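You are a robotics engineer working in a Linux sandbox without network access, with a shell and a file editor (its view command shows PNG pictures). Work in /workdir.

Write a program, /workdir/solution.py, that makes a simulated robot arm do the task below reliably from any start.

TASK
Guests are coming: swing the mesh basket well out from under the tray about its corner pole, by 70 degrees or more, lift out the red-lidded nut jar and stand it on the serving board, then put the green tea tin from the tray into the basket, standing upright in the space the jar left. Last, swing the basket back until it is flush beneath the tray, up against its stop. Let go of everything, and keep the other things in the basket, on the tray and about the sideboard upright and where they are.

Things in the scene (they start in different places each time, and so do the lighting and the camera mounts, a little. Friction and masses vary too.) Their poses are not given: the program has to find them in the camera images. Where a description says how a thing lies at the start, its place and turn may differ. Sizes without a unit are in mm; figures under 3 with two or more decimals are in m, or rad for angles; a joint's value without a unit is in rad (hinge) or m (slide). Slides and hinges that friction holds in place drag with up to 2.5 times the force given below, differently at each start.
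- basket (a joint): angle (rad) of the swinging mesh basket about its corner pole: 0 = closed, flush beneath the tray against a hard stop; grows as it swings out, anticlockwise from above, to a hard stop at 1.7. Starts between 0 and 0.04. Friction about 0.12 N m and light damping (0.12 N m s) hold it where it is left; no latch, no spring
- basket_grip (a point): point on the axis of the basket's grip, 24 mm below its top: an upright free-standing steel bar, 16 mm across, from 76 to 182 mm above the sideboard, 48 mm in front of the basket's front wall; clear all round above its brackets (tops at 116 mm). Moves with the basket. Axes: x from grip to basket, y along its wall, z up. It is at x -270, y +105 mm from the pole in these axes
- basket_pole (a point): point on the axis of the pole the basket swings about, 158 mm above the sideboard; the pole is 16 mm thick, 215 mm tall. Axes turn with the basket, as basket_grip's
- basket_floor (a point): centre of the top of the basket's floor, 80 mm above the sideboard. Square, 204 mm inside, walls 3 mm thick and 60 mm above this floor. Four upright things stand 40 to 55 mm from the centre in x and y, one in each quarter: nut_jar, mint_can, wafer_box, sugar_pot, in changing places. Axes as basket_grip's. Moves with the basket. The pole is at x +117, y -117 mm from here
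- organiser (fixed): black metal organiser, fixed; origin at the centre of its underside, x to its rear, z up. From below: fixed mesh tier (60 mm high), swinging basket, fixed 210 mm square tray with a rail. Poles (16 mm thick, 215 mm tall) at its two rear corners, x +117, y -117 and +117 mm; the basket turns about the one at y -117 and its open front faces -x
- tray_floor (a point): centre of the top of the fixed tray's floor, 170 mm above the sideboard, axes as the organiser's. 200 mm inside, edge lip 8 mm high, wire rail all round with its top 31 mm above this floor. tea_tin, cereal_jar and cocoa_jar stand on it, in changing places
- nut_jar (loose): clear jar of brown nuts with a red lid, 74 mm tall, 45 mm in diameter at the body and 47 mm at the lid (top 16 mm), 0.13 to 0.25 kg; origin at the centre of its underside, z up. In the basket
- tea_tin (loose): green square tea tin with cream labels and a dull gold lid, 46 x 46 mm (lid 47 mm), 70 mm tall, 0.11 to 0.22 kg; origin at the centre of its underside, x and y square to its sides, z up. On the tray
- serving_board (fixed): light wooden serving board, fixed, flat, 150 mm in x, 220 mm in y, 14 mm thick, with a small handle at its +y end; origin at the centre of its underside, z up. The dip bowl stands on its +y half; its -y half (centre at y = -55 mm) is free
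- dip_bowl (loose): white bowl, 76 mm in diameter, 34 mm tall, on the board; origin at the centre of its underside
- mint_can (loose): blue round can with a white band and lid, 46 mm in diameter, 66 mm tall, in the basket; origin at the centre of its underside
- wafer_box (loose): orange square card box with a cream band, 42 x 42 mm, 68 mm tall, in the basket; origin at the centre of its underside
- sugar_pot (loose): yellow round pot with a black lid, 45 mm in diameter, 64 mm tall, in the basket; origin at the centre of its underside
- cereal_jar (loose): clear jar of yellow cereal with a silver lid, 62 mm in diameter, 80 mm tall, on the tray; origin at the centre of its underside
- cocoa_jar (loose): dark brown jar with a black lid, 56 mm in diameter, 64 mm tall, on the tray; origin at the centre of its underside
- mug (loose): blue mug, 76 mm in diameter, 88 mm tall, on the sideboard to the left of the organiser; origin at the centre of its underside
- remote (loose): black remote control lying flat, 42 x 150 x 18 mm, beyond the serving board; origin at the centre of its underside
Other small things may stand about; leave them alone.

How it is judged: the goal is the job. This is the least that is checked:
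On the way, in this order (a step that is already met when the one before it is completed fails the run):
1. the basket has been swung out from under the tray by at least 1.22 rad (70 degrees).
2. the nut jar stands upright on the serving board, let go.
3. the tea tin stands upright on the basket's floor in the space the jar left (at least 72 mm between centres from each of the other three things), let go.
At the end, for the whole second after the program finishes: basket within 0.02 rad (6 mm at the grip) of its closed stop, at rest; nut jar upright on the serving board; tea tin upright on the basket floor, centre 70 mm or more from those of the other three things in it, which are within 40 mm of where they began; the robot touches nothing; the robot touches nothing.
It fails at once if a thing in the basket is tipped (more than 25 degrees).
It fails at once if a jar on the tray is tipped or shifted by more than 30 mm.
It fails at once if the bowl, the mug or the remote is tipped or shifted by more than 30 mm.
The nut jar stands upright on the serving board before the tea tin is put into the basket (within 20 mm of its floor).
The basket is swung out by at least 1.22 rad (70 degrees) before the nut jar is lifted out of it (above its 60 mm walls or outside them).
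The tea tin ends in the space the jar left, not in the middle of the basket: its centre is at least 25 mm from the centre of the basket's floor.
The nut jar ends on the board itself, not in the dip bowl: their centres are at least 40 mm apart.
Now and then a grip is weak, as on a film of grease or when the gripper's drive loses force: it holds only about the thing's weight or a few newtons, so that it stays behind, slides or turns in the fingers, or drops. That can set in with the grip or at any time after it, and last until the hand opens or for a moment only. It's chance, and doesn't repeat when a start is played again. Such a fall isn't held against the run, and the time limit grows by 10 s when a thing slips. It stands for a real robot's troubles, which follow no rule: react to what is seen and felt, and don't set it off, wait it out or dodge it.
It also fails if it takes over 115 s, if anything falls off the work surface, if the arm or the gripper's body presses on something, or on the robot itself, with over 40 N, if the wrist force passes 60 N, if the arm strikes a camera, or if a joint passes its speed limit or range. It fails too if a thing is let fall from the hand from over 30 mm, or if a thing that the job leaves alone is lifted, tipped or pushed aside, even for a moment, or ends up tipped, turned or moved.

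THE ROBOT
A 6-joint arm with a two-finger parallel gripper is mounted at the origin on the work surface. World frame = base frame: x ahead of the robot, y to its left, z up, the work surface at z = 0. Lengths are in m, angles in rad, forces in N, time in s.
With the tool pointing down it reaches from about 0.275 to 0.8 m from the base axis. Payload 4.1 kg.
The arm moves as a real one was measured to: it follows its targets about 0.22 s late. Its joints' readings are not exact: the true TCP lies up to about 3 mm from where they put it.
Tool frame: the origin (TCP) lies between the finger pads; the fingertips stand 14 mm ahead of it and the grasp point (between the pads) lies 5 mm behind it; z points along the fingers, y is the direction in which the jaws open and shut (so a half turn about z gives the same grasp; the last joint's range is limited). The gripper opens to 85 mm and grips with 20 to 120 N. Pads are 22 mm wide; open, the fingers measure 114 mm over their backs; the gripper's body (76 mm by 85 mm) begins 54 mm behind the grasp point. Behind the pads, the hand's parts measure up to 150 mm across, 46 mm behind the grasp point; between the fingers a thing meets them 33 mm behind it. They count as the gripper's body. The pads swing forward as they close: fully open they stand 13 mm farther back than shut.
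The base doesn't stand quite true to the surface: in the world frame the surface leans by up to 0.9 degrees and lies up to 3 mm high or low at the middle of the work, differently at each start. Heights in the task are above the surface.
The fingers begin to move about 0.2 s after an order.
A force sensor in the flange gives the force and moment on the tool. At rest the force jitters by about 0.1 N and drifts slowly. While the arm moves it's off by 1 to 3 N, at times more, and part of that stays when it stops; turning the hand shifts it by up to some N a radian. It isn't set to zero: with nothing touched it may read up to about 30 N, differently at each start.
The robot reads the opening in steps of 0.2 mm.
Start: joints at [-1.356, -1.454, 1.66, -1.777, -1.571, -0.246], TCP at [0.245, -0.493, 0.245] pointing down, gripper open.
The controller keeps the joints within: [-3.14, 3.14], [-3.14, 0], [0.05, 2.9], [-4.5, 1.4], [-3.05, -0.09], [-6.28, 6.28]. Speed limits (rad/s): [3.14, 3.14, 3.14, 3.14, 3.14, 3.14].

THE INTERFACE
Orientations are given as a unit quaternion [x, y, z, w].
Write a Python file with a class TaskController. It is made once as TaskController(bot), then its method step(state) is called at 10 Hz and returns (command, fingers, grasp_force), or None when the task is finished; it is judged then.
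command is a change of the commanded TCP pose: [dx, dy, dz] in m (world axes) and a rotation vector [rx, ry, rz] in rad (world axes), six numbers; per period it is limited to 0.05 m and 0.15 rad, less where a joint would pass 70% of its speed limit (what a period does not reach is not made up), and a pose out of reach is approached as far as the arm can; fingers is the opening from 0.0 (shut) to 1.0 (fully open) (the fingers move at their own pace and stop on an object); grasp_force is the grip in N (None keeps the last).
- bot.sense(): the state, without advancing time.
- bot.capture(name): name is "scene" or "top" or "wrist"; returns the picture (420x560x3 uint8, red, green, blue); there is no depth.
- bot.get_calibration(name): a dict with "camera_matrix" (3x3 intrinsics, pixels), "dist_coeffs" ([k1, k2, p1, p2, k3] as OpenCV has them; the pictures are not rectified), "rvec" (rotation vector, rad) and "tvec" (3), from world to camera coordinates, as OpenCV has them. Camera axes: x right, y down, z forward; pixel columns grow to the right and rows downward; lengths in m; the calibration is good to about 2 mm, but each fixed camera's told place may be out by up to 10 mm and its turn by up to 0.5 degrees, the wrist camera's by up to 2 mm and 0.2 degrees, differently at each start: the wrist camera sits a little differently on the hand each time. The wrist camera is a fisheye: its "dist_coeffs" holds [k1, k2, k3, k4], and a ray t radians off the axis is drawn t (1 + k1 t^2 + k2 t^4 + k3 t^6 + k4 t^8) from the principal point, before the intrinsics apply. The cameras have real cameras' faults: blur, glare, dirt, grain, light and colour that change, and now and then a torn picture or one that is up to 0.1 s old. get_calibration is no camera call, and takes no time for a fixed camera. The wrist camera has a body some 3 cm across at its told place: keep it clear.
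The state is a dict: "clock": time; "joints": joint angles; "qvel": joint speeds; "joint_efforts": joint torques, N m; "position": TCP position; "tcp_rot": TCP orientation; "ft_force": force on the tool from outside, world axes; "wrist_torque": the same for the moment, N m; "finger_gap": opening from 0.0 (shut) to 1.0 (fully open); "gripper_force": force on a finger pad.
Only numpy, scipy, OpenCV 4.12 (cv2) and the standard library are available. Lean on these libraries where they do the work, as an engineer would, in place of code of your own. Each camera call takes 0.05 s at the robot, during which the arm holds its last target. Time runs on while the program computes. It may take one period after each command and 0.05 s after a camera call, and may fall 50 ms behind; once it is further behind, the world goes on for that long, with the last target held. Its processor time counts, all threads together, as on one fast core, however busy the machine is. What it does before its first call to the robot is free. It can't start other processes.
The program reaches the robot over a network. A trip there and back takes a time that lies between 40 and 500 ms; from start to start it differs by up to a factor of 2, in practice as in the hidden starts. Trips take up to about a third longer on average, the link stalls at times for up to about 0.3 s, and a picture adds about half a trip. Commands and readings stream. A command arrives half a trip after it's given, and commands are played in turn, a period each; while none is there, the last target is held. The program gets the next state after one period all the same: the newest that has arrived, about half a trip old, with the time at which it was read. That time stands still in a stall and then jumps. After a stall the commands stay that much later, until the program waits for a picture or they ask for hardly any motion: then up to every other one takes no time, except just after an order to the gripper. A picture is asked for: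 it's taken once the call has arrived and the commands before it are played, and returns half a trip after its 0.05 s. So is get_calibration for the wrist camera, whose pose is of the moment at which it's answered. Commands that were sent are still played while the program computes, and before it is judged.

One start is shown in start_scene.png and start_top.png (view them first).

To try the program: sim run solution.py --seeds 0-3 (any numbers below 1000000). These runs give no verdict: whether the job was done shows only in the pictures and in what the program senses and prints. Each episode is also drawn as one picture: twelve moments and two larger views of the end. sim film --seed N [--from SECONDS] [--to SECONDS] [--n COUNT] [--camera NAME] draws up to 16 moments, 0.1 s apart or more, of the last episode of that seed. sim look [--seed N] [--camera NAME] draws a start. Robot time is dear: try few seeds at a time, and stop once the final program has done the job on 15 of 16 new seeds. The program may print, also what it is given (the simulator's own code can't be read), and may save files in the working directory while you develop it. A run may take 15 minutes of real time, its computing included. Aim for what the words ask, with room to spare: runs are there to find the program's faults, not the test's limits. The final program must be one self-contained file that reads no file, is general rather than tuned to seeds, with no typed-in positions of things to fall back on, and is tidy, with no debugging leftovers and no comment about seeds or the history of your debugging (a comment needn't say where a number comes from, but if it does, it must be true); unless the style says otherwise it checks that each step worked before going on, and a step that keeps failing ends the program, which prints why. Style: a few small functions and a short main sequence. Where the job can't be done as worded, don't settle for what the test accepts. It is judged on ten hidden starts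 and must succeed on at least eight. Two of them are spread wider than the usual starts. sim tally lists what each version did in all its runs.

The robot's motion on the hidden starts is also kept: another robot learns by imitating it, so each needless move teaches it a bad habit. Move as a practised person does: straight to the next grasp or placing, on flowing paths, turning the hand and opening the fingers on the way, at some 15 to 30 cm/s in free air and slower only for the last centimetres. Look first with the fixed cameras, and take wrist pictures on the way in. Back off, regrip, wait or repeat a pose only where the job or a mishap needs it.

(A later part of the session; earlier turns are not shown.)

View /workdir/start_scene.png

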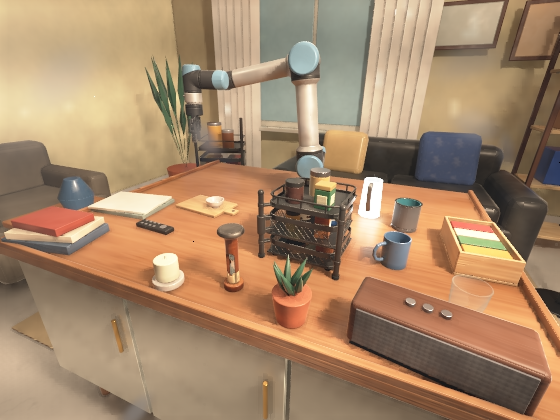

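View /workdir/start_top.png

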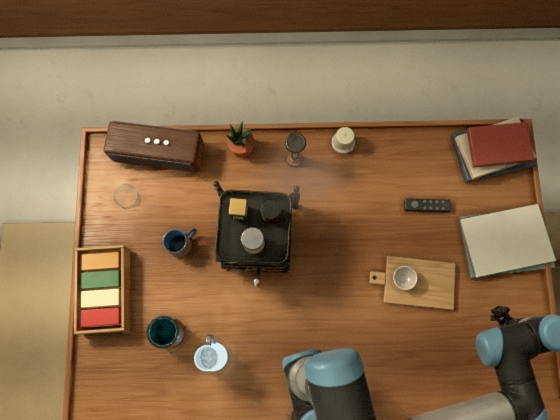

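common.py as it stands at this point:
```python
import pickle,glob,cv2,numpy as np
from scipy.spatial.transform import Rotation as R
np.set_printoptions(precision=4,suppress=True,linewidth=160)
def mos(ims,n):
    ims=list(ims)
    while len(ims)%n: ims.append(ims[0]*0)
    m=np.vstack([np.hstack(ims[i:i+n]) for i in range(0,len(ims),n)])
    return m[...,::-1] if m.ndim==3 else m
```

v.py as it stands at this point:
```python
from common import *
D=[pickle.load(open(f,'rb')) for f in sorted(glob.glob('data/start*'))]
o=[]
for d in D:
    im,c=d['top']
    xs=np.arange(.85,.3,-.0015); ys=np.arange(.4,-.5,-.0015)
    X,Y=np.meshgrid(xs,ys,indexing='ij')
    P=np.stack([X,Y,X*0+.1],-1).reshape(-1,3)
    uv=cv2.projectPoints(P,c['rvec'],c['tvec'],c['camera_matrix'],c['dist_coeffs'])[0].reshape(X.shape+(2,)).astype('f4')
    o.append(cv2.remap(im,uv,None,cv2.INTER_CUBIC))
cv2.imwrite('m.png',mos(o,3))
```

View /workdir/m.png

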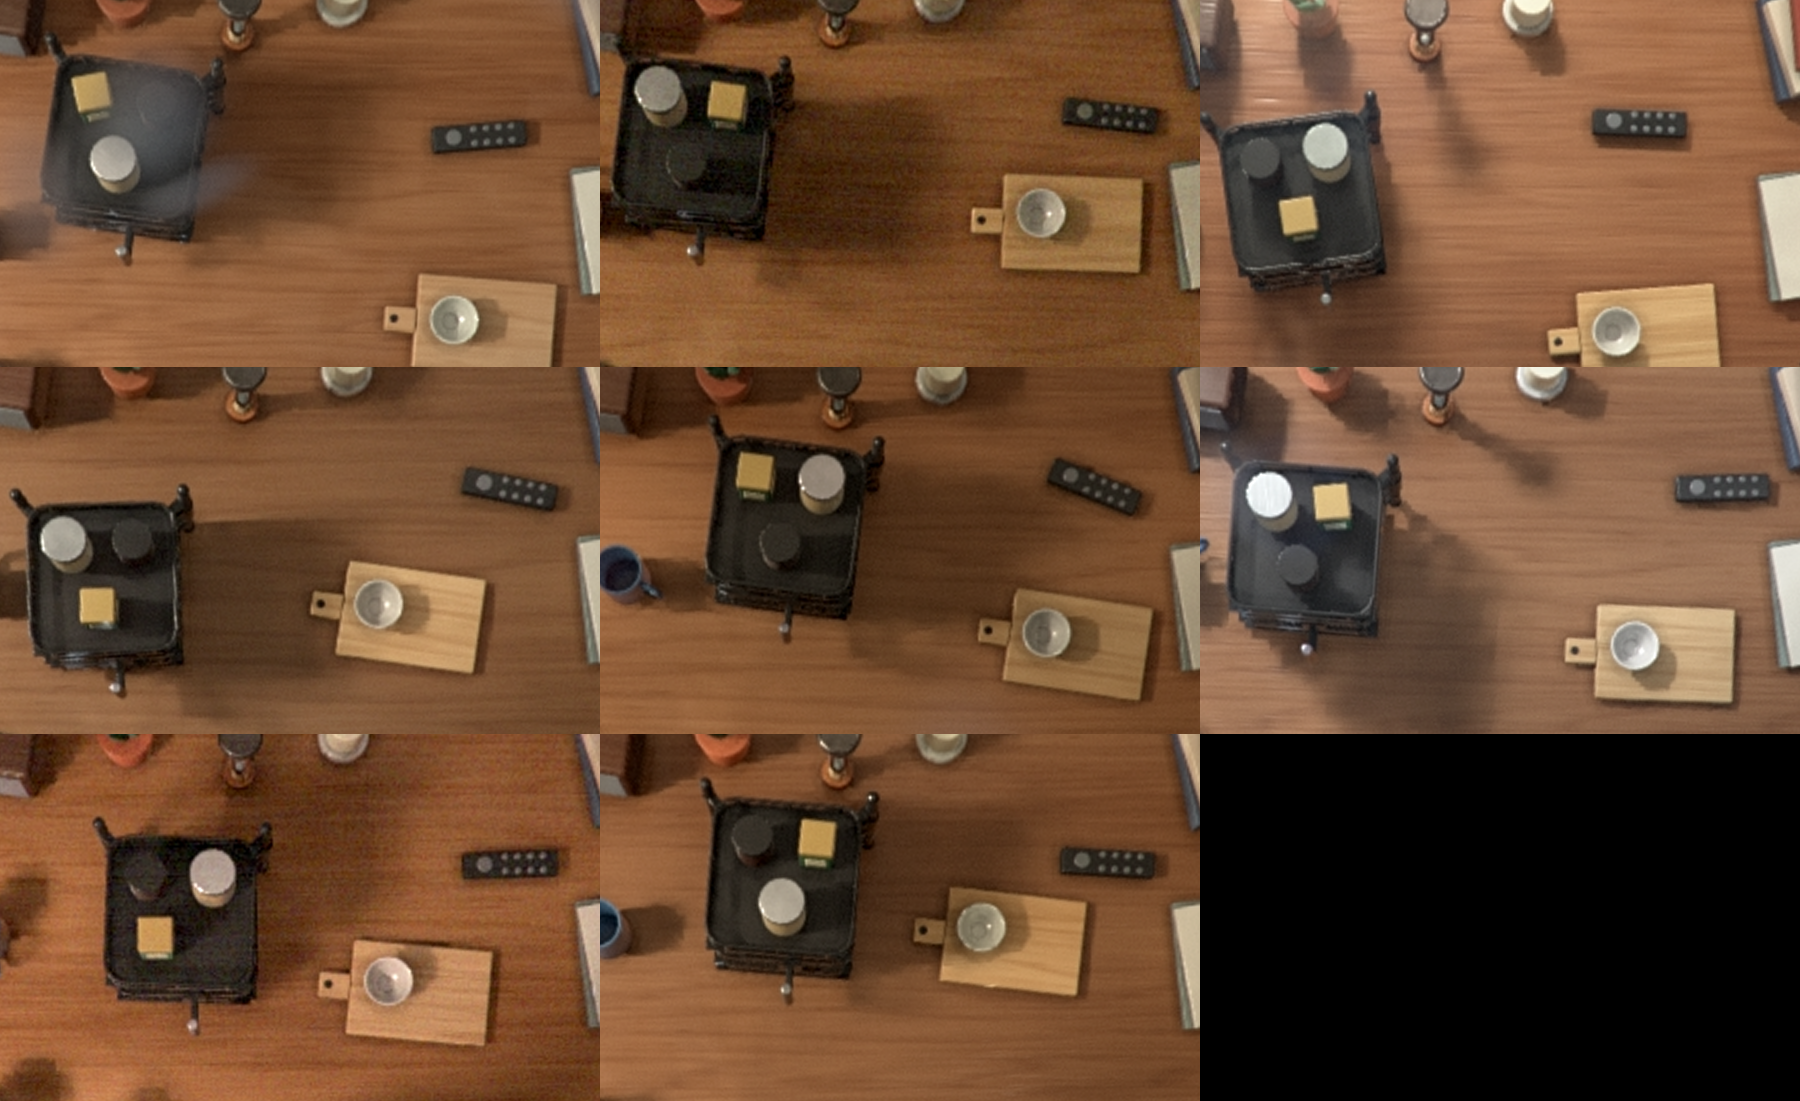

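```bash
cd /workdir; cat > base.py <<'E'
import cv2
import numpy as np
from scipy.spatial.transform import Rotation
cv2.setNumThreads(1)
DT=0.1
def rot(a):
    return np.array([[np.cos(a), -np.sin(a)], [np.sin(a), np.cos(a)]])
class View:
    def __init__(self, image, cal, fisheye):
        self.image, self.fisheye = image, fisheye
        self.K, self.dist = cal["camera_matrix"], cal["dist_coeffs"]
        self.rvec, self.tvec = np.array(cal["rvec"]), np.array(cal["tvec"])
        self.eye = -Rotation.from_rotvec(self.rvec).inv().apply(self.tvec)
    def pixels(self, points):
        flat = np.ascontiguousarray(points, float).reshape(-1, 1, 3)
        project = cv2.fisheye.projectPoints if self.fisheye else cv2.projectPoints
        uv = project(flat, self.rvec, self.tvec, self.K, self.dist)[0]
        return uv.reshape(np.shape(points)[:-1] + (2,)).astype(np.float32)
    def plan(self, centre, z, reach, step):
        n = 2*int(reach/step/8+.5)*8
        ticks = (np.arange(n//8)*8+3.5-(n-1)/2)*step
        x, y = np.meshgrid(centre[0]+ticks, centre[1]+ticks)
        uv = cv2.resize(self.pixels(np.dstack([x, y, np.full_like(x, z)])), (n, n))
        return cv2.remap(self.image, uv, None, cv2.INTER_LINEAR, borderMode=cv2.BORDER_REPLICATE).astype(np.float32)
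def square(hx,hy,r=0.002,n=12):
    pts=[]
    for k,(sx,sy) in enumerate([(1,1),(-1,1),(-1,-1),(1,-1)]):
        a=np.linspace(0,np.pi/2,5)+k*np.pi/2
        pts.append(np.c_[sx*(hx-r)+r*np.cos(a),sy*(hy-r)+r*np.sin(a)])
    return np.vstack(pts)
def slopes(f,knee=None):
    f=cv2.GaussianBlur(f,(0,0),1.0)
    g=np.dstack([cv2.Sobel(f,-1,1,0),cv2.Sobel(f,-1,0,1)])/8
    if knee: g/=np.hypot(np.linalg.norm(g,axis=2,keepdims=True),knee)
    return g
def match(view,feature,outline,z,centre,reach,step,yaws,knee):
    g=slopes(feature(view.plan(centre,z,reach,step)),knee)
    h=int(np.linalg.norm(outline,axis=1).max()/step)+3
    best=(-9,)
    for yaw in yaws:
        m=np.zeros((2*h+1,2*h+1),np.uint8)
        cv2.fillPoly(m,[np.int32((outline@rot(yaw).T/step+h)*16)],255,cv2.LINE_AA,4)
        t=slopes(m.astype(np.float32)); t/=np.linalg.norm(t,axis=2).sum()
        _,s,_,at=cv2.minMaxLoc(cv2.matchTemplate(g,t,cv2.TM_CCORR))
        if s>best[0]: best=(s,centre+(np.array(at)+h-(len(g)-1)/2)*step,yaw)
    return best
def dark(im): return -np.log(im[...,0]+15)
def pale(im): return np.log(im[...,1]+15)
def dark2(im): return -np.log(np.maximum(im[...,0]-.7*im[...,2],0)+15)
E
cat > v.py <<'E'
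from common import *
from base import *
import time
D=[pickle.load(open(f,'rb')) for f in sorted(glob.glob('data/start*'))]
o=[]
for d in D:
    v=View(*d['top'],False); t=time.time()
    a=match(v,dark2,square(.108,.108,.02),.19,np.array([.58,.12]),.38,.004,np.arange(-.5,.51,.04),.04)
    b=match(v,pale,square(.075,.11),.014,np.array([.5,-.27]),.38,.004,np.arange(-.5,.51,.04),.02)
    print(a,b,time.time()-t)
    im=cv2.resize(v.image,None,fx=2,fy=2)
    for r,s,z in ((a,square(.108,.108,.02),.19),(b,square(.075,.11),.014)):
        p=s@rot(r[2]).T+r[1]; cv2.polylines(im,[np.int32(v.pixels(np.c_[p,p[:,0]*0+z])*2+.5)],True,(0,255,0))
    o.append(im[260:700,340:960])
cv2.imwrite('m.png',mos(o,3))
E
python3 v.py
```

View /workdir/m.png

```text
(0.7674146890640259, array([0.61 , 0.202]), np.float64(-0.18000000000000016)) (0.6539334654808044, array([ 0.37 , -0.344]), np.float64(-0.06000000000000022)) 1.2655551433563232
(0.7210606336593628, array([0.614, 0.246]), np.float64(-0.14000000000000018)) (0.6709047555923462, array([ 0.534, -0.324]), np.float64(-0.02000000000000024)) 1.1973052024841309
(0.7654761672019958, array([0.534, 0.234]), np.float64(0.09999999999999964)) (0.6418363451957703, array([ 0.354, -0.288]), np.float64(0.05999999999999972)) 1.3100001811981201
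(0.7886263132095337, array([0.51, 0.23]), np.float64(-0.02000000000000024)) (0.7161336541175842, array([ 0.49 , -0.228]), np.float64(-0.14000000000000018)) 1.4272425174713135
(0.7676143050193787, array([0.594, 0.114]), np.float64(-0.14000000000000018)) (0.5780643820762634, array([ 0.446, -0.336]), np.float64(-0.18000000000000016)) 1.3877637386322021
(0.7104567289352417, array([0.562, 0.23 ]), np.float64(-0.1000000000000002)) (0.5477112531661987, array([ 0.434, -0.312]), np.float64(-0.02000000000000024)) 1.3407866954803467
(0.8480265140533447, array([0.554, 0.122]), np.float64(-0.02000000000000024)) (0.6061029434204102, array([ 0.474, -0.24 ]), np.float64(-0.1000000000000002)) 1.330979824066162
(0.7649146318435669, array([0.61 , 0.118]), np.float64(-0.1000000000000002)) (0.6325341463088989, array([ 0.558, -0.232]), np.float64(-0.1000000000000002)) 1.1988236904144287
```

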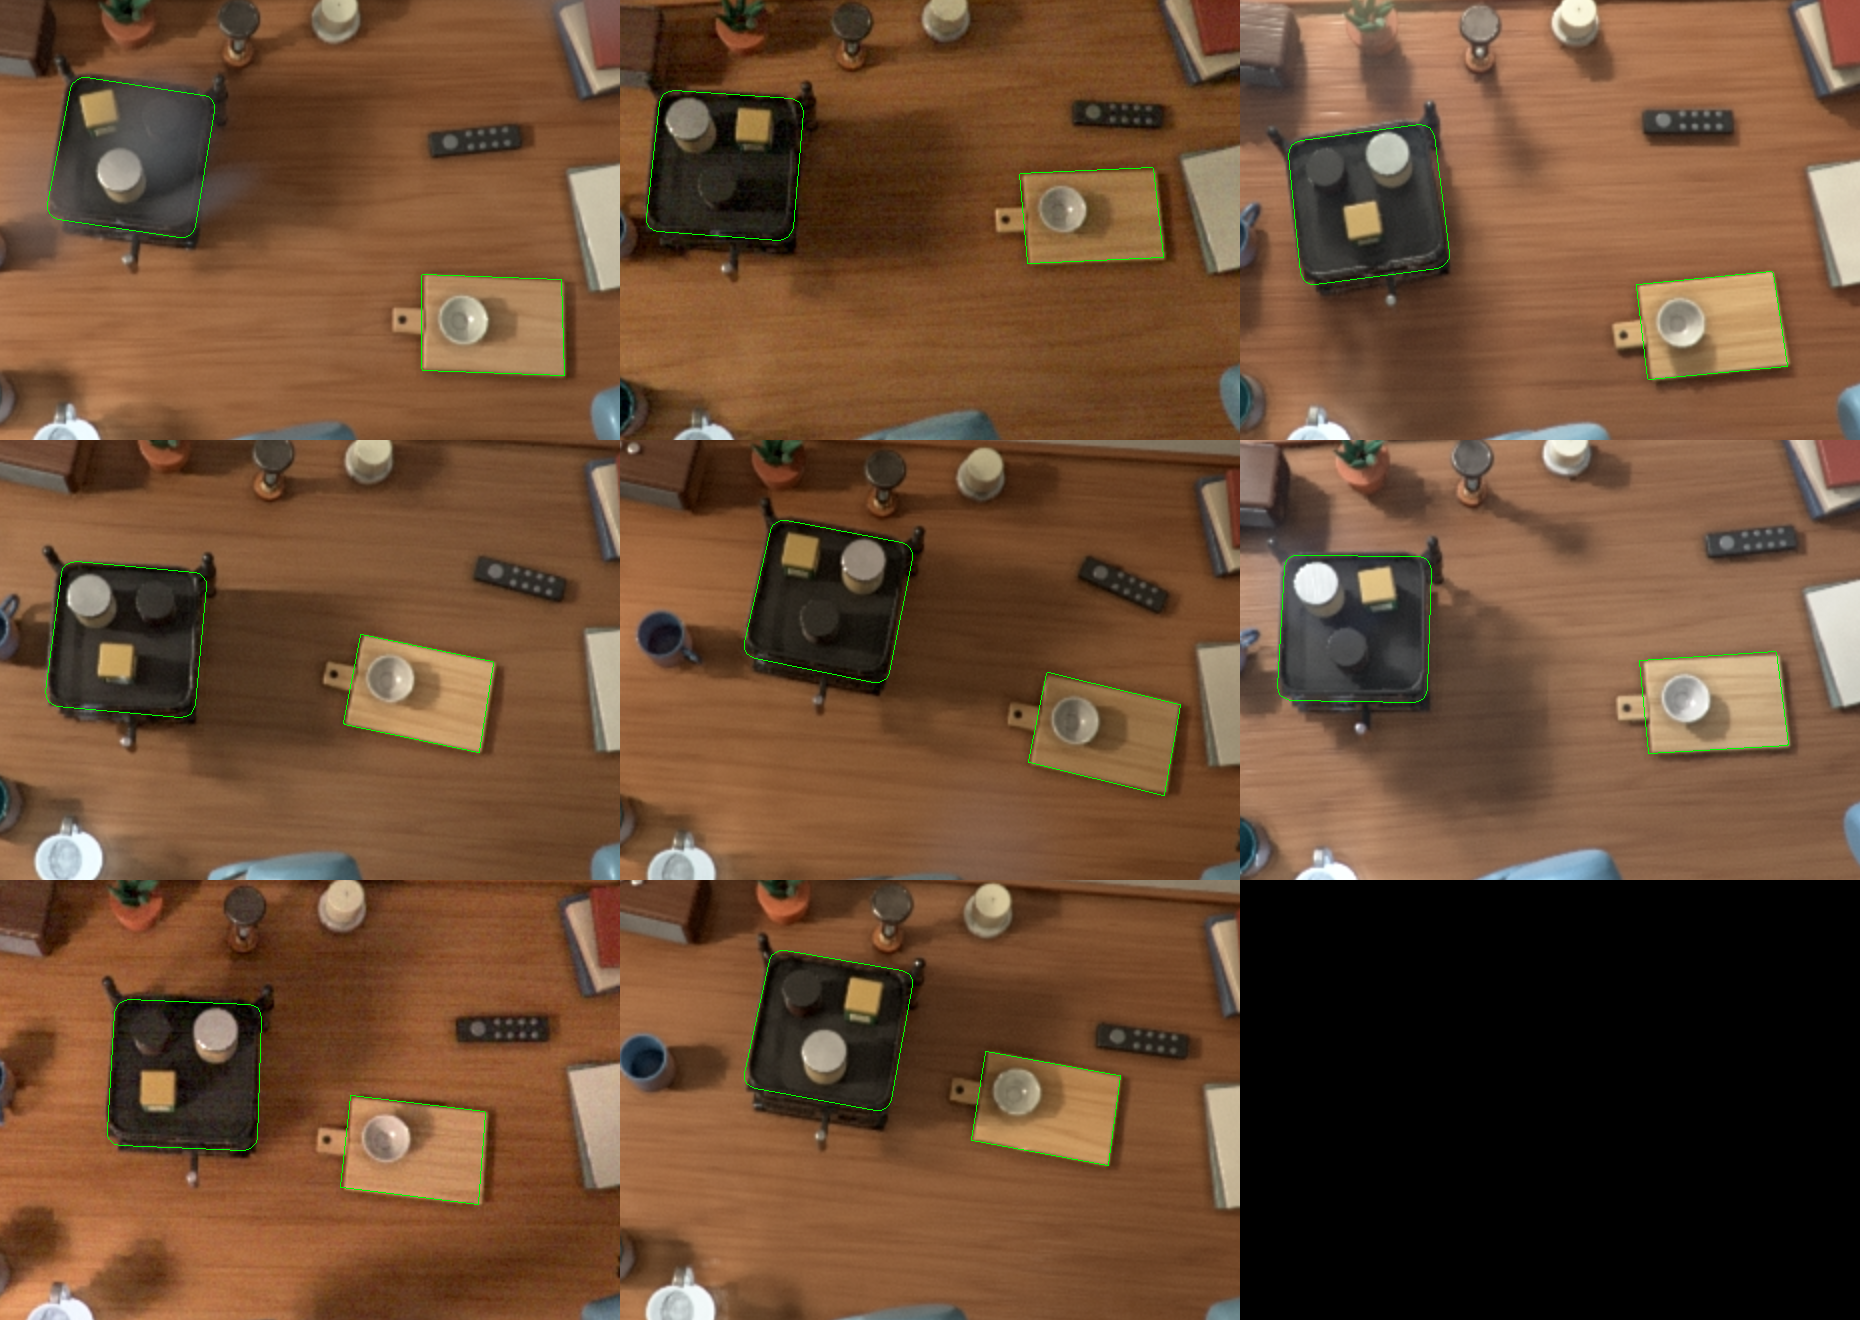

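```bash
cd /workdir; cat > arm.py <<'E'
import pickle,time
TURN_ARM=0.2
def hand(yaw): return Rotation.from_euler("xz",[np.pi,yaw])
def route(points,speeds,blend=0.04,accel=0.6):
    scale=np.array([1,1,1,TURN_ARM]); P=np.array(points,float)*scale
    L=np.linalg.norm(np.diff(P,axis=0),axis=1)+1e-9
    s=np.r_[0,np.cumsum(L)]
    u=np.linspace(0,s[-1],max(int(s[-1]/.002),4))
    Q=np.column_stack([np.interp(u,s,c) for c in P.T])
    v=np.array(speeds)[np.clip(np.searchsorted(s,u)-1,0,len(L)-1)].astype(float)
    v[0]=v[-1]=0; ds=u[1]
    for i in range(1,len(v)): v[i]=min(v[i],np.sqrt(v[i-1]**2+2*accel*ds))
    for i in range(len(v)-2,-1,-1): v[i]=min(v[i],np.sqrt(v[i+1]**2+2*accel*ds))
    t=np.r_[0,np.cumsum(2*ds/(v[1:]+v[:-1]))]
    tt=np.linspace(0,t[-1],int(np.ceil(t[-1]/DT))+1)[1:]
    return np.column_stack([np.interp(tt,t,c) for c in Q.T])/scale
class TaskController:
    def __init__(s,bot):
        s.bot=bot; s.state=bot.sense(); s.fingers=1.; s.force=20.
        x=Rotation.from_quat(s.state['tcp_rot']).apply([1,0,0])
        s.pose=np.r_[s.state['position'],np.arctan2(x[1],x[0])]
        s.g=main(s); s.log=[]; s.pics=[]
    def step(s,st):
        s.state=st; s.log.append((st,s.pose.copy(),s.fingers))
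        p=next(s.g,None)
        if p is None:
            pickle.dump((s.log,s.pics),open('/workdir/data/%s_%d.pkl'%(TAG,time.time()*1000%1e9),'wb')); return None
        d=p-s.pose; s.pose=np.array(p)
        return [d[0],d[1],d[2],0,0,d[3]],s.fingers,s.force
    def go(s,pts,sp): yield from route([s.pose]+pts,sp)
    def wait(s,n):
        for _ in range(n): yield s.pose
    def look(s,n):
        im=s.bot.capture(n); c=s.bot.get_calibration(n); s.pics.append((n,im,c,s.pose.copy(),s.bot.sense())); return View(im,c,n=='wrist')
E
cat base.py arm.py > p2.py; cat >> p2.py <<'E'
TAG='look'
def main(a):
    v=a.look('top')
    _,c,yaw=match(v,dark2,square(.108,.108,.02),.19,np.array([.58,.12]),.38,.005,np.arange(-.4,.41,.05),.04)
    at=lambda x,y,z,w: np.r_[c+rot(yaw)@[x,y],z,yaw+w]
    yield from a.go([at(-.22,-.2,.33,-.37),at(-.12,-.012,.36,-.37)],[.25,.25])
    yield from a.wait(5); a.look('wrist')
    yield from a.go([at(-.08,0,.34,0)],[.25])
    yield from a.wait(5); a.look('wrist')
    yield from a.go([at(-.153,-.012,.30,-.37)],[.25])
    yield from a.wait(5); a.look('wrist')
    a.fingers=.5
    yield from a.go([at(-.16,-.012,.23,-.37)],[.25])
    yield from a.wait(5); a.look('wrist')
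E
time sim run p2.py --seeds 0-3
cat > v.py <<'E'
from common import *
D=[pickle.load(open(f,'rb')) for f in sorted(glob.glob('data/look*'))]
cv2.imwrite('m.png',mos([d[1][k][1] for k in range(1,5) for d in D],4))
for st,p,f in D[0][0]: print(round(st['clock'],2),p,st['position']-p[:3],st['ft_force'],round(st['finger_gap'],3))
E
python3 v.py; ls pics
```

View /workdir/m.png

```text
seed 0: ran (12.26 s, 0.1 s of it while the program computed)
  peaks (forces smoothed over 0.04 s; joint_speed as a share of its limit): {'wrist_N': 0.68, 'joint_speed': 0.22}
seed 1: ran (12.0 s, 0.1 s of it while the program computed)
  peaks (forces smoothed over 0.04 s; joint_speed as a share of its limit): {'wrist_N': 0.68, 'joint_speed': 0.23}
seed 2: ran (12.07 s, 0.08 s of it while the program computed)
  peaks (forces smoothed over 0.04 s; joint_speed as a share of its limit): {'wrist_N': 0.71, 'joint_speed': 0.23}
seed 3: ran (12.02 s, 0.09 s of it while the program computed)
  peaks (forces smoothed over 0.04 s; joint_speed as a share of its limit): {'wrist_N': 0.69, 'joint_speed': 0.29}
seed 0 drawn, picture: /workdir/pics/film_12_0.png
seed 1 drawn, picture: /workdir/pics/film_12_1.png
seed 2 drawn, picture: /workdir/pics/film_12_2.png
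seed 3 drawn, picture: /workdir/pics/film_12_3.png
4 run
0.0 [ 0.2446 -0.4926  0.2453 -1.11  ] [0. 0. 0.] [-0.1943 -1.6406 -6.8068] 1.0
0.42 [ 0.2452 -0.4897  0.2457 -1.107 ] [-0.0006 -0.0029 -0.0004] [ 0.0239 -1.6225 -6.8999] 1.0
0.5 [ 0.247  -0.4812  0.247  -1.0983] [-0.0024 -0.0114 -0.0017] [-0.3629 -1.6076 -6.9448] 1.0
0.62 [ 0.2499 -0.467   0.2491 -1.0837] [-0.0053 -0.0255 -0.0038] [-0.0636 -1.6057 -6.8523] 1.0
0.72 [ 0.2541 -0.447   0.252  -1.0633] [-0.0093 -0.0444 -0.0066] [-0.0801 -2.0163 -6.9187] 1.0
0.81 [ 0.2591 -0.4234  0.2555 -1.039 ] [-0.0136 -0.0647 -0.0096] [-0.1466 -2.4102 -5.7068] 1.0
0.93 [ 0.264  -0.3996  0.259  -1.0146] [-0.0165 -0.079  -0.0117] [-0.6465 -2.7872 -6.3622] 1.0
1.02 [ 0.269  -0.3759  0.2625 -0.9903] [-0.0185 -0.0891 -0.013 ] [-0.0659 -2.5631 -6.048 ] 1.0
1.12 [ 0.274  -0.3521  0.266  -0.9659] [-0.0194 -0.0945 -0.0136] [-0.1574 -2.3212 -6.4894] 1.0
1.21 [ 0.279  -0.3284  0.2695 -0.9416] [-0.0205 -0.1006 -0.0144] [-1.9031 -2.9046 -6.7386] 1.0
1.31 [ 0.2839 -0.3047  0.273  -0.9172] [-0.0206 -0.1018 -0.0144] [-0.0867 -3.3005 -7.4847] 1.0
1.43 [ 0.2889 -0.2809  0.2765 -0.8929] [-0.0198 -0.0984 -0.0138] [ 0.0854 -3.1144 -8.5781] 1.0
1.52 [ 0.2939 -0.2572  0.28   -0.8685] [-0.0201 -0.1005 -0.0142] [ 1.3257 -0.9945 -8.0074] 1.0
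1.62 [ 0.2989 -0.2334  0.2835 -0.8442] [-0.0196 -0.0986 -0.0139] [ 0.3845 -2.1926 -8.1592] 1.0
1.73 [ 0.3038 -0.2097  0.287  -0.8198] [-0.0196 -0.0986 -0.014 ] [ 0.2547 -2.6933 -8.0117] 1.0
1.82 [ 0.3088 -0.1859  0.2905 -0.7955] [-0.0195 -0.0986 -0.014 ] [ 1.0879 -1.1675 -7.9847] 1.0
1.93 [ 0.3138 -0.1622  0.294  -0.7711] [-0.0194 -0.0986 -0.0141] [-1.9782 -1.9586 -6.5488] 1.0
2.02 [ 0.3188 -0.1384  0.2974 -0.7467] [-0.0198 -0.1006 -0.0144] [-1.5493 -0.1602 -7.0714] 1.0
2.11 [ 0.3237 -0.1147  0.3009 -0.7224] [-0.0202 -0.1026 -0.0148] [ 0.7095 -2.1732 -8.4277] 1.0
2.23 [ 0.3287 -0.091   0.3044 -0.698 ] [-0.0193 -0.0986 -0.0142] [-0.1771 -0.0062 -7.7386] 1.0
2.32 [ 0.3337 -0.0672  0.3079 -0.6737] [-0.0196 -0.1006 -0.0146] [ 0.508  -1.1108 -7.3402] 1.0
2.42 [ 0.3387 -0.0435  0.3114 -0.6493] [-0.0196 -0.1007 -0.0147] [-1.6255 -0.1824 -6.6432] 1.0
2.52 [ 0.3436 -0.0197  0.3149 -0.625 ] [-0.0192 -0.0987 -0.0144] [-0.2922 -1.7317 -6.1339] 1.0
2.62 [ 0.3486  0.004   0.3184 -0.6006] [-0.0192 -0.0988 -0.0144] [-0.0908 -1.5391 -6.6825] 1.0
2.72 [ 0.3536  0.0278  0.3219 -0.5763] [-0.0196 -0.1008 -0.0148] [-0.4401 -0.0828 -8.4514] 1.0
2.83 [ 0.3586  0.0515  0.3254 -0.5519] [-0.0192 -0.099  -0.0145] [-1.949  -1.1472 -8.4954] 1.0
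2.92 [ 0.3635  0.0753  0.3289 -0.5276] [-0.0196 -0.101  -0.0148] [-0.5372  0.1672 -6.888 ] 1.0
3.02 [ 0.3753  0.0963  0.3324 -0.52  ] [-0.0264 -0.0984 -0.0147] [ 0.3719 -1.3182 -7.0091] 1.0
3.12 [ 0.39    0.1162  0.3359 -0.52  ] [-0.0358 -0.0927 -0.0144] [ 0.0008 -0.9791 -7.0498] 1.0
3.23 [ 0.4048  0.1361  0.3394 -0.52  ] [-0.0455 -0.089  -0.0143] [ 0.0476 -1.6531 -7.1125] 1.0
3.33 [ 0.4195  0.1559  0.3429 -0.52  ] [-0.0529 -0.0863 -0.0141] [ 0.0822 -1.4641 -6.7666] 1.0
3.42 [ 0.4343  0.1758  0.3463 -0.52  ] [-0.0572 -0.085  -0.0139] [-1.0179 -0.7387 -6.4841] 1.0
3.52 [ 0.449   0.1956  0.3498 -0.52  ] [-0.0603 -0.0862 -0.014 ] [ 1.1301  1.0392 -5.9025] 1.0
3.62 [ 0.4637  0.2154  0.3533 -0.52  ] [-0.06   -0.0841 -0.0136] [-0.5826 -2.1016 -6.9432] 1.0
3.7 [ 0.4761  0.2321  0.3562 -0.52  ] [-0.0616 -0.0858 -0.0139] [-0.0026 -1.6665 -6.33  ] 1.0
3.83 [ 0.485   0.244   0.3583 -0.52  ] [-0.0522 -0.0728 -0.0116] [-0.0922 -0.2281 -6.2869] 1.0
3.92 [ 0.4902  0.2511  0.3596 -0.52  ] [-0.0428 -0.06   -0.0093] [ 0.4839  0.7139 -5.8371] 1.0
4.0 [ 0.4921  0.2536  0.36   -0.52  ] [-0.0342 -0.0481 -0.0073] [ 1.1438  1.2353 -6.9008] 1.0
4.12 [ 0.4921  0.2536  0.36   -0.52  ] [-0.0193 -0.0275 -0.004 ] [-0.7548 -0.5461 -6.5603] 1.0
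4.22 [ 0.4921  0.2536  0.36   -0.52  ] [-0.0111 -0.0161 -0.0023] [ 0.7055  0.3797 -6.8708] 1.0
4.32 [ 0.4921  0.2536  0.36   -0.52  ] [-0.0053 -0.0078 -0.0012] [ 0.525   0.206  -6.5162] 1.0
4.42 [ 0.4921  0.2536  0.36   -0.52  ] [-0.0023 -0.0034 -0.0006] [-0.1471 -0.5329 -6.6592] 1.0
4.53 [ 0.4921  0.2536  0.36   -0.52  ] [-0.0009 -0.0013 -0.0002] [-0.2907 -0.223  -6.5328] 1.0
5.18 [ 0.4934  0.2538  0.3594 -0.5081] [-0.0013 -0.0002  0.0006] [ 0.2456 -0.5677 -6.9568] 1.0
5.28 [ 0.4972  0.2543  0.3575 -0.4737] [-0.0052 -0.0007  0.0025] [ 0.0651 -0.7192 -6.2803] 1.0
5.39 [ 0.5037  0.2552  0.3544 -0.4159] [-0.0116 -0.0017  0.0056] [ 0.0319 -0.484  -6.8686] 1.0
5.48 [ 0.5127  0.2565  0.35   -0.335 ] [-0.0201 -0.0029  0.0098] [-0.483   0.0454 -6.863 ] 1.0
5.58 [ 0.5218  0.2578  0.3456 -0.2541] [-0.0273 -0.0039  0.0133] [-1.4786  0.5035 -6.091 ] 1.0
5.68 [ 0.5282  0.2587  0.3425 -0.1963] [-0.0298 -0.0042  0.0145] [ 0.2767 -0.7311 -7.0183] 1.0
5.76 [ 0.5321  0.2593  0.3406 -0.1619] [-0.0292 -0.0041  0.0143] [ 0.4179 -0.9815 -5.9712] 1.0
5.88 [ 0.5334  0.2595  0.34   -0.15  ] [-0.0212 -0.003   0.0104] [ 0.6449 -1.5937 -6.7103] 1.0
5.98 [ 0.5334  0.2595  0.34   -0.15  ] [-0.0137 -0.0019  0.0067] [ 0.177   0.2777 -7.0808] 1.0
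6.08 [ 0.5334  0.2595  0.34   -0.15  ] [-0.0081 -0.0012  0.0039] [-0.9397  0.3751 -5.7879] 1.0
6.17 [ 0.5334  0.2595  0.34   -0.15  ] [-0.0042 -0.0006  0.002 ] [-0.17    0.3545 -6.5143] 1.0
6.29 [ 0.5334  0.2595  0.34   -0.15  ] [-0.0015 -0.0002  0.0006] [-0.1106  0.2167 -6.7954] 1.0
6.38 [ 0.5334  0.2595  0.34   -0.15  ] [-0.0007 -0.0001  0.0003] [-0.4927  0.4416 -7.0211] 1.0
7.08 [ 0.5315  0.2594  0.339  -0.1594] [0.0019 0.     0.001 ] [-0.7449  0.7044 -6.6469] 1.0
7.18 [ 0.5261  0.2594  0.336  -0.1867] [0.0073 0.0001 0.004 ] [-0.772   0.4485 -6.6163] 1.0
7.28 [ 0.5169  0.2592  0.3311 -0.2324] [0.0164 0.0002 0.0089] [-0.7285  0.2876 -6.5646] 1.0
7.37 [ 0.5041  0.2591  0.3242 -0.2964] [0.0286 0.0004 0.0155] [-0.3981  0.8467 -6.4919] 1.0
7.47 [ 0.4887  0.2589  0.3158 -0.3736] [0.0413 0.0005 0.0223] [ 0.233  -0.1717 -6.2031] 1.0
7.57 [ 0.4759  0.2587  0.3089 -0.4376] [0.0492 0.0006 0.0266] [ 0.7727  0.5551 -5.8356] 1.0
7.67 [ 0.4668  0.2586  0.304  -0.4833] [0.049  0.0007 0.0265] [ 1.2869 -0.4659 -5.9754] 1.0
7.77 [ 0.4613  0.2585  0.301  -0.5106] [0.0438 0.0006 0.0237] [-1.1761  0.677  -7.2356] 1.0
7.88 [ 0.4594  0.2585  0.3    -0.52  ] [0.0318 0.0005 0.0173] [-0.8463 -0.941  -6.445 ] 1.0
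7.97 [ 0.4594  0.2585  0.3    -0.52  ] [0.021  0.0004 0.0116] [-0.2095 -0.9238 -6.5834] 1.0
8.07 [ 0.4594  0.2585  0.3    -0.52  ] [0.0112 0.0002 0.0062] [-0.9854  0.101  -5.6714] 1.0
8.18 [ 0.4594  0.2585  0.3    -0.52  ] [0.0053 0.0001 0.003 ] [-0.1992 -0.7284 -6.8431] 1.0
8.26 [ 0.4594  0.2585  0.3    -0.52  ] [0.0026 0.0001 0.0015] [ 0.0209 -0.1429 -7.2884] 1.0
8.37 [ 0.4594  0.2585  0.3    -0.52  ] [0.001  0.     0.0006] [-0.0397 -0.2458 -6.6882] 1.0
9.03 [ 0.4591  0.2585  0.2971 -0.52  ] [ 0.0003 -0.      0.0029] [ 0.282  -0.6301 -6.8725] 1.0
9.13 [ 0.4583  0.2587  0.2885 -0.52  ] [ 0.0011 -0.0002  0.0115] [ 0.4131 -0.6096 -6.9601] 1.0
9.23 [ 0.4569  0.2589  0.2743 -0.52  ] [ 0.0025 -0.0004  0.0256] [ 0.5358 -0.5266 -6.6696] 1.0
9.32 [ 0.455   0.2592  0.2557 -0.52  ] [ 0.0043 -0.0006  0.0429] [ 0.7706 -0.5134 -6.2705] 1.0
9.42 [ 0.4536  0.2594  0.2415 -0.52  ] [ 0.0054 -0.0008  0.0532] [-0.2878 -0.3214 -5.8634] 0.871
9.53 [ 0.4528  0.2595  0.2329 -0.52  ] [ 0.0054 -0.0007  0.0523] [-0.2115 -1.3081 -6.9179] 0.691
9.62 [ 0.4525  0.2595  0.23   -0.52  ] [ 0.0046 -0.0005  0.0431] [-0.2415 -0.9214 -7.1214] 0.531
9.62 [ 0.4525  0.2595  0.23   -0.52  ] [ 0.0046 -0.0005  0.0431] [-0.2415 -0.9214 -7.1214] 0.531
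9.83 [ 0.4525  0.2595  0.23   -0.52  ] [ 0.0018 -0.0002  0.0155] [ 0.7056 -0.5368 -7.6665] 0.5
9.91 [ 0.4525  0.2595  0.23   -0.52  ] [ 0.0011 -0.0001  0.0098] [ 0.1372 -1.2345 -7.1085] 0.5
10.03 [ 0.4525  0.2595  0.23   -0.52  ] [ 0.0005 -0.0001  0.0044] [-0.2028  0.563  -6.2088] 0.5
10.12 [ 0.4525  0.2595  0.23   -0.52  ] [ 0.0002 -0.      0.0019] [ 0.3224 -0.8376 -6.8029] 0.5
film_12_0.png
film_12_1.png
film_12_2.png
film_12_3.png

real	0m59.679s
user	0m0.076s
sys	0m0.009s
```

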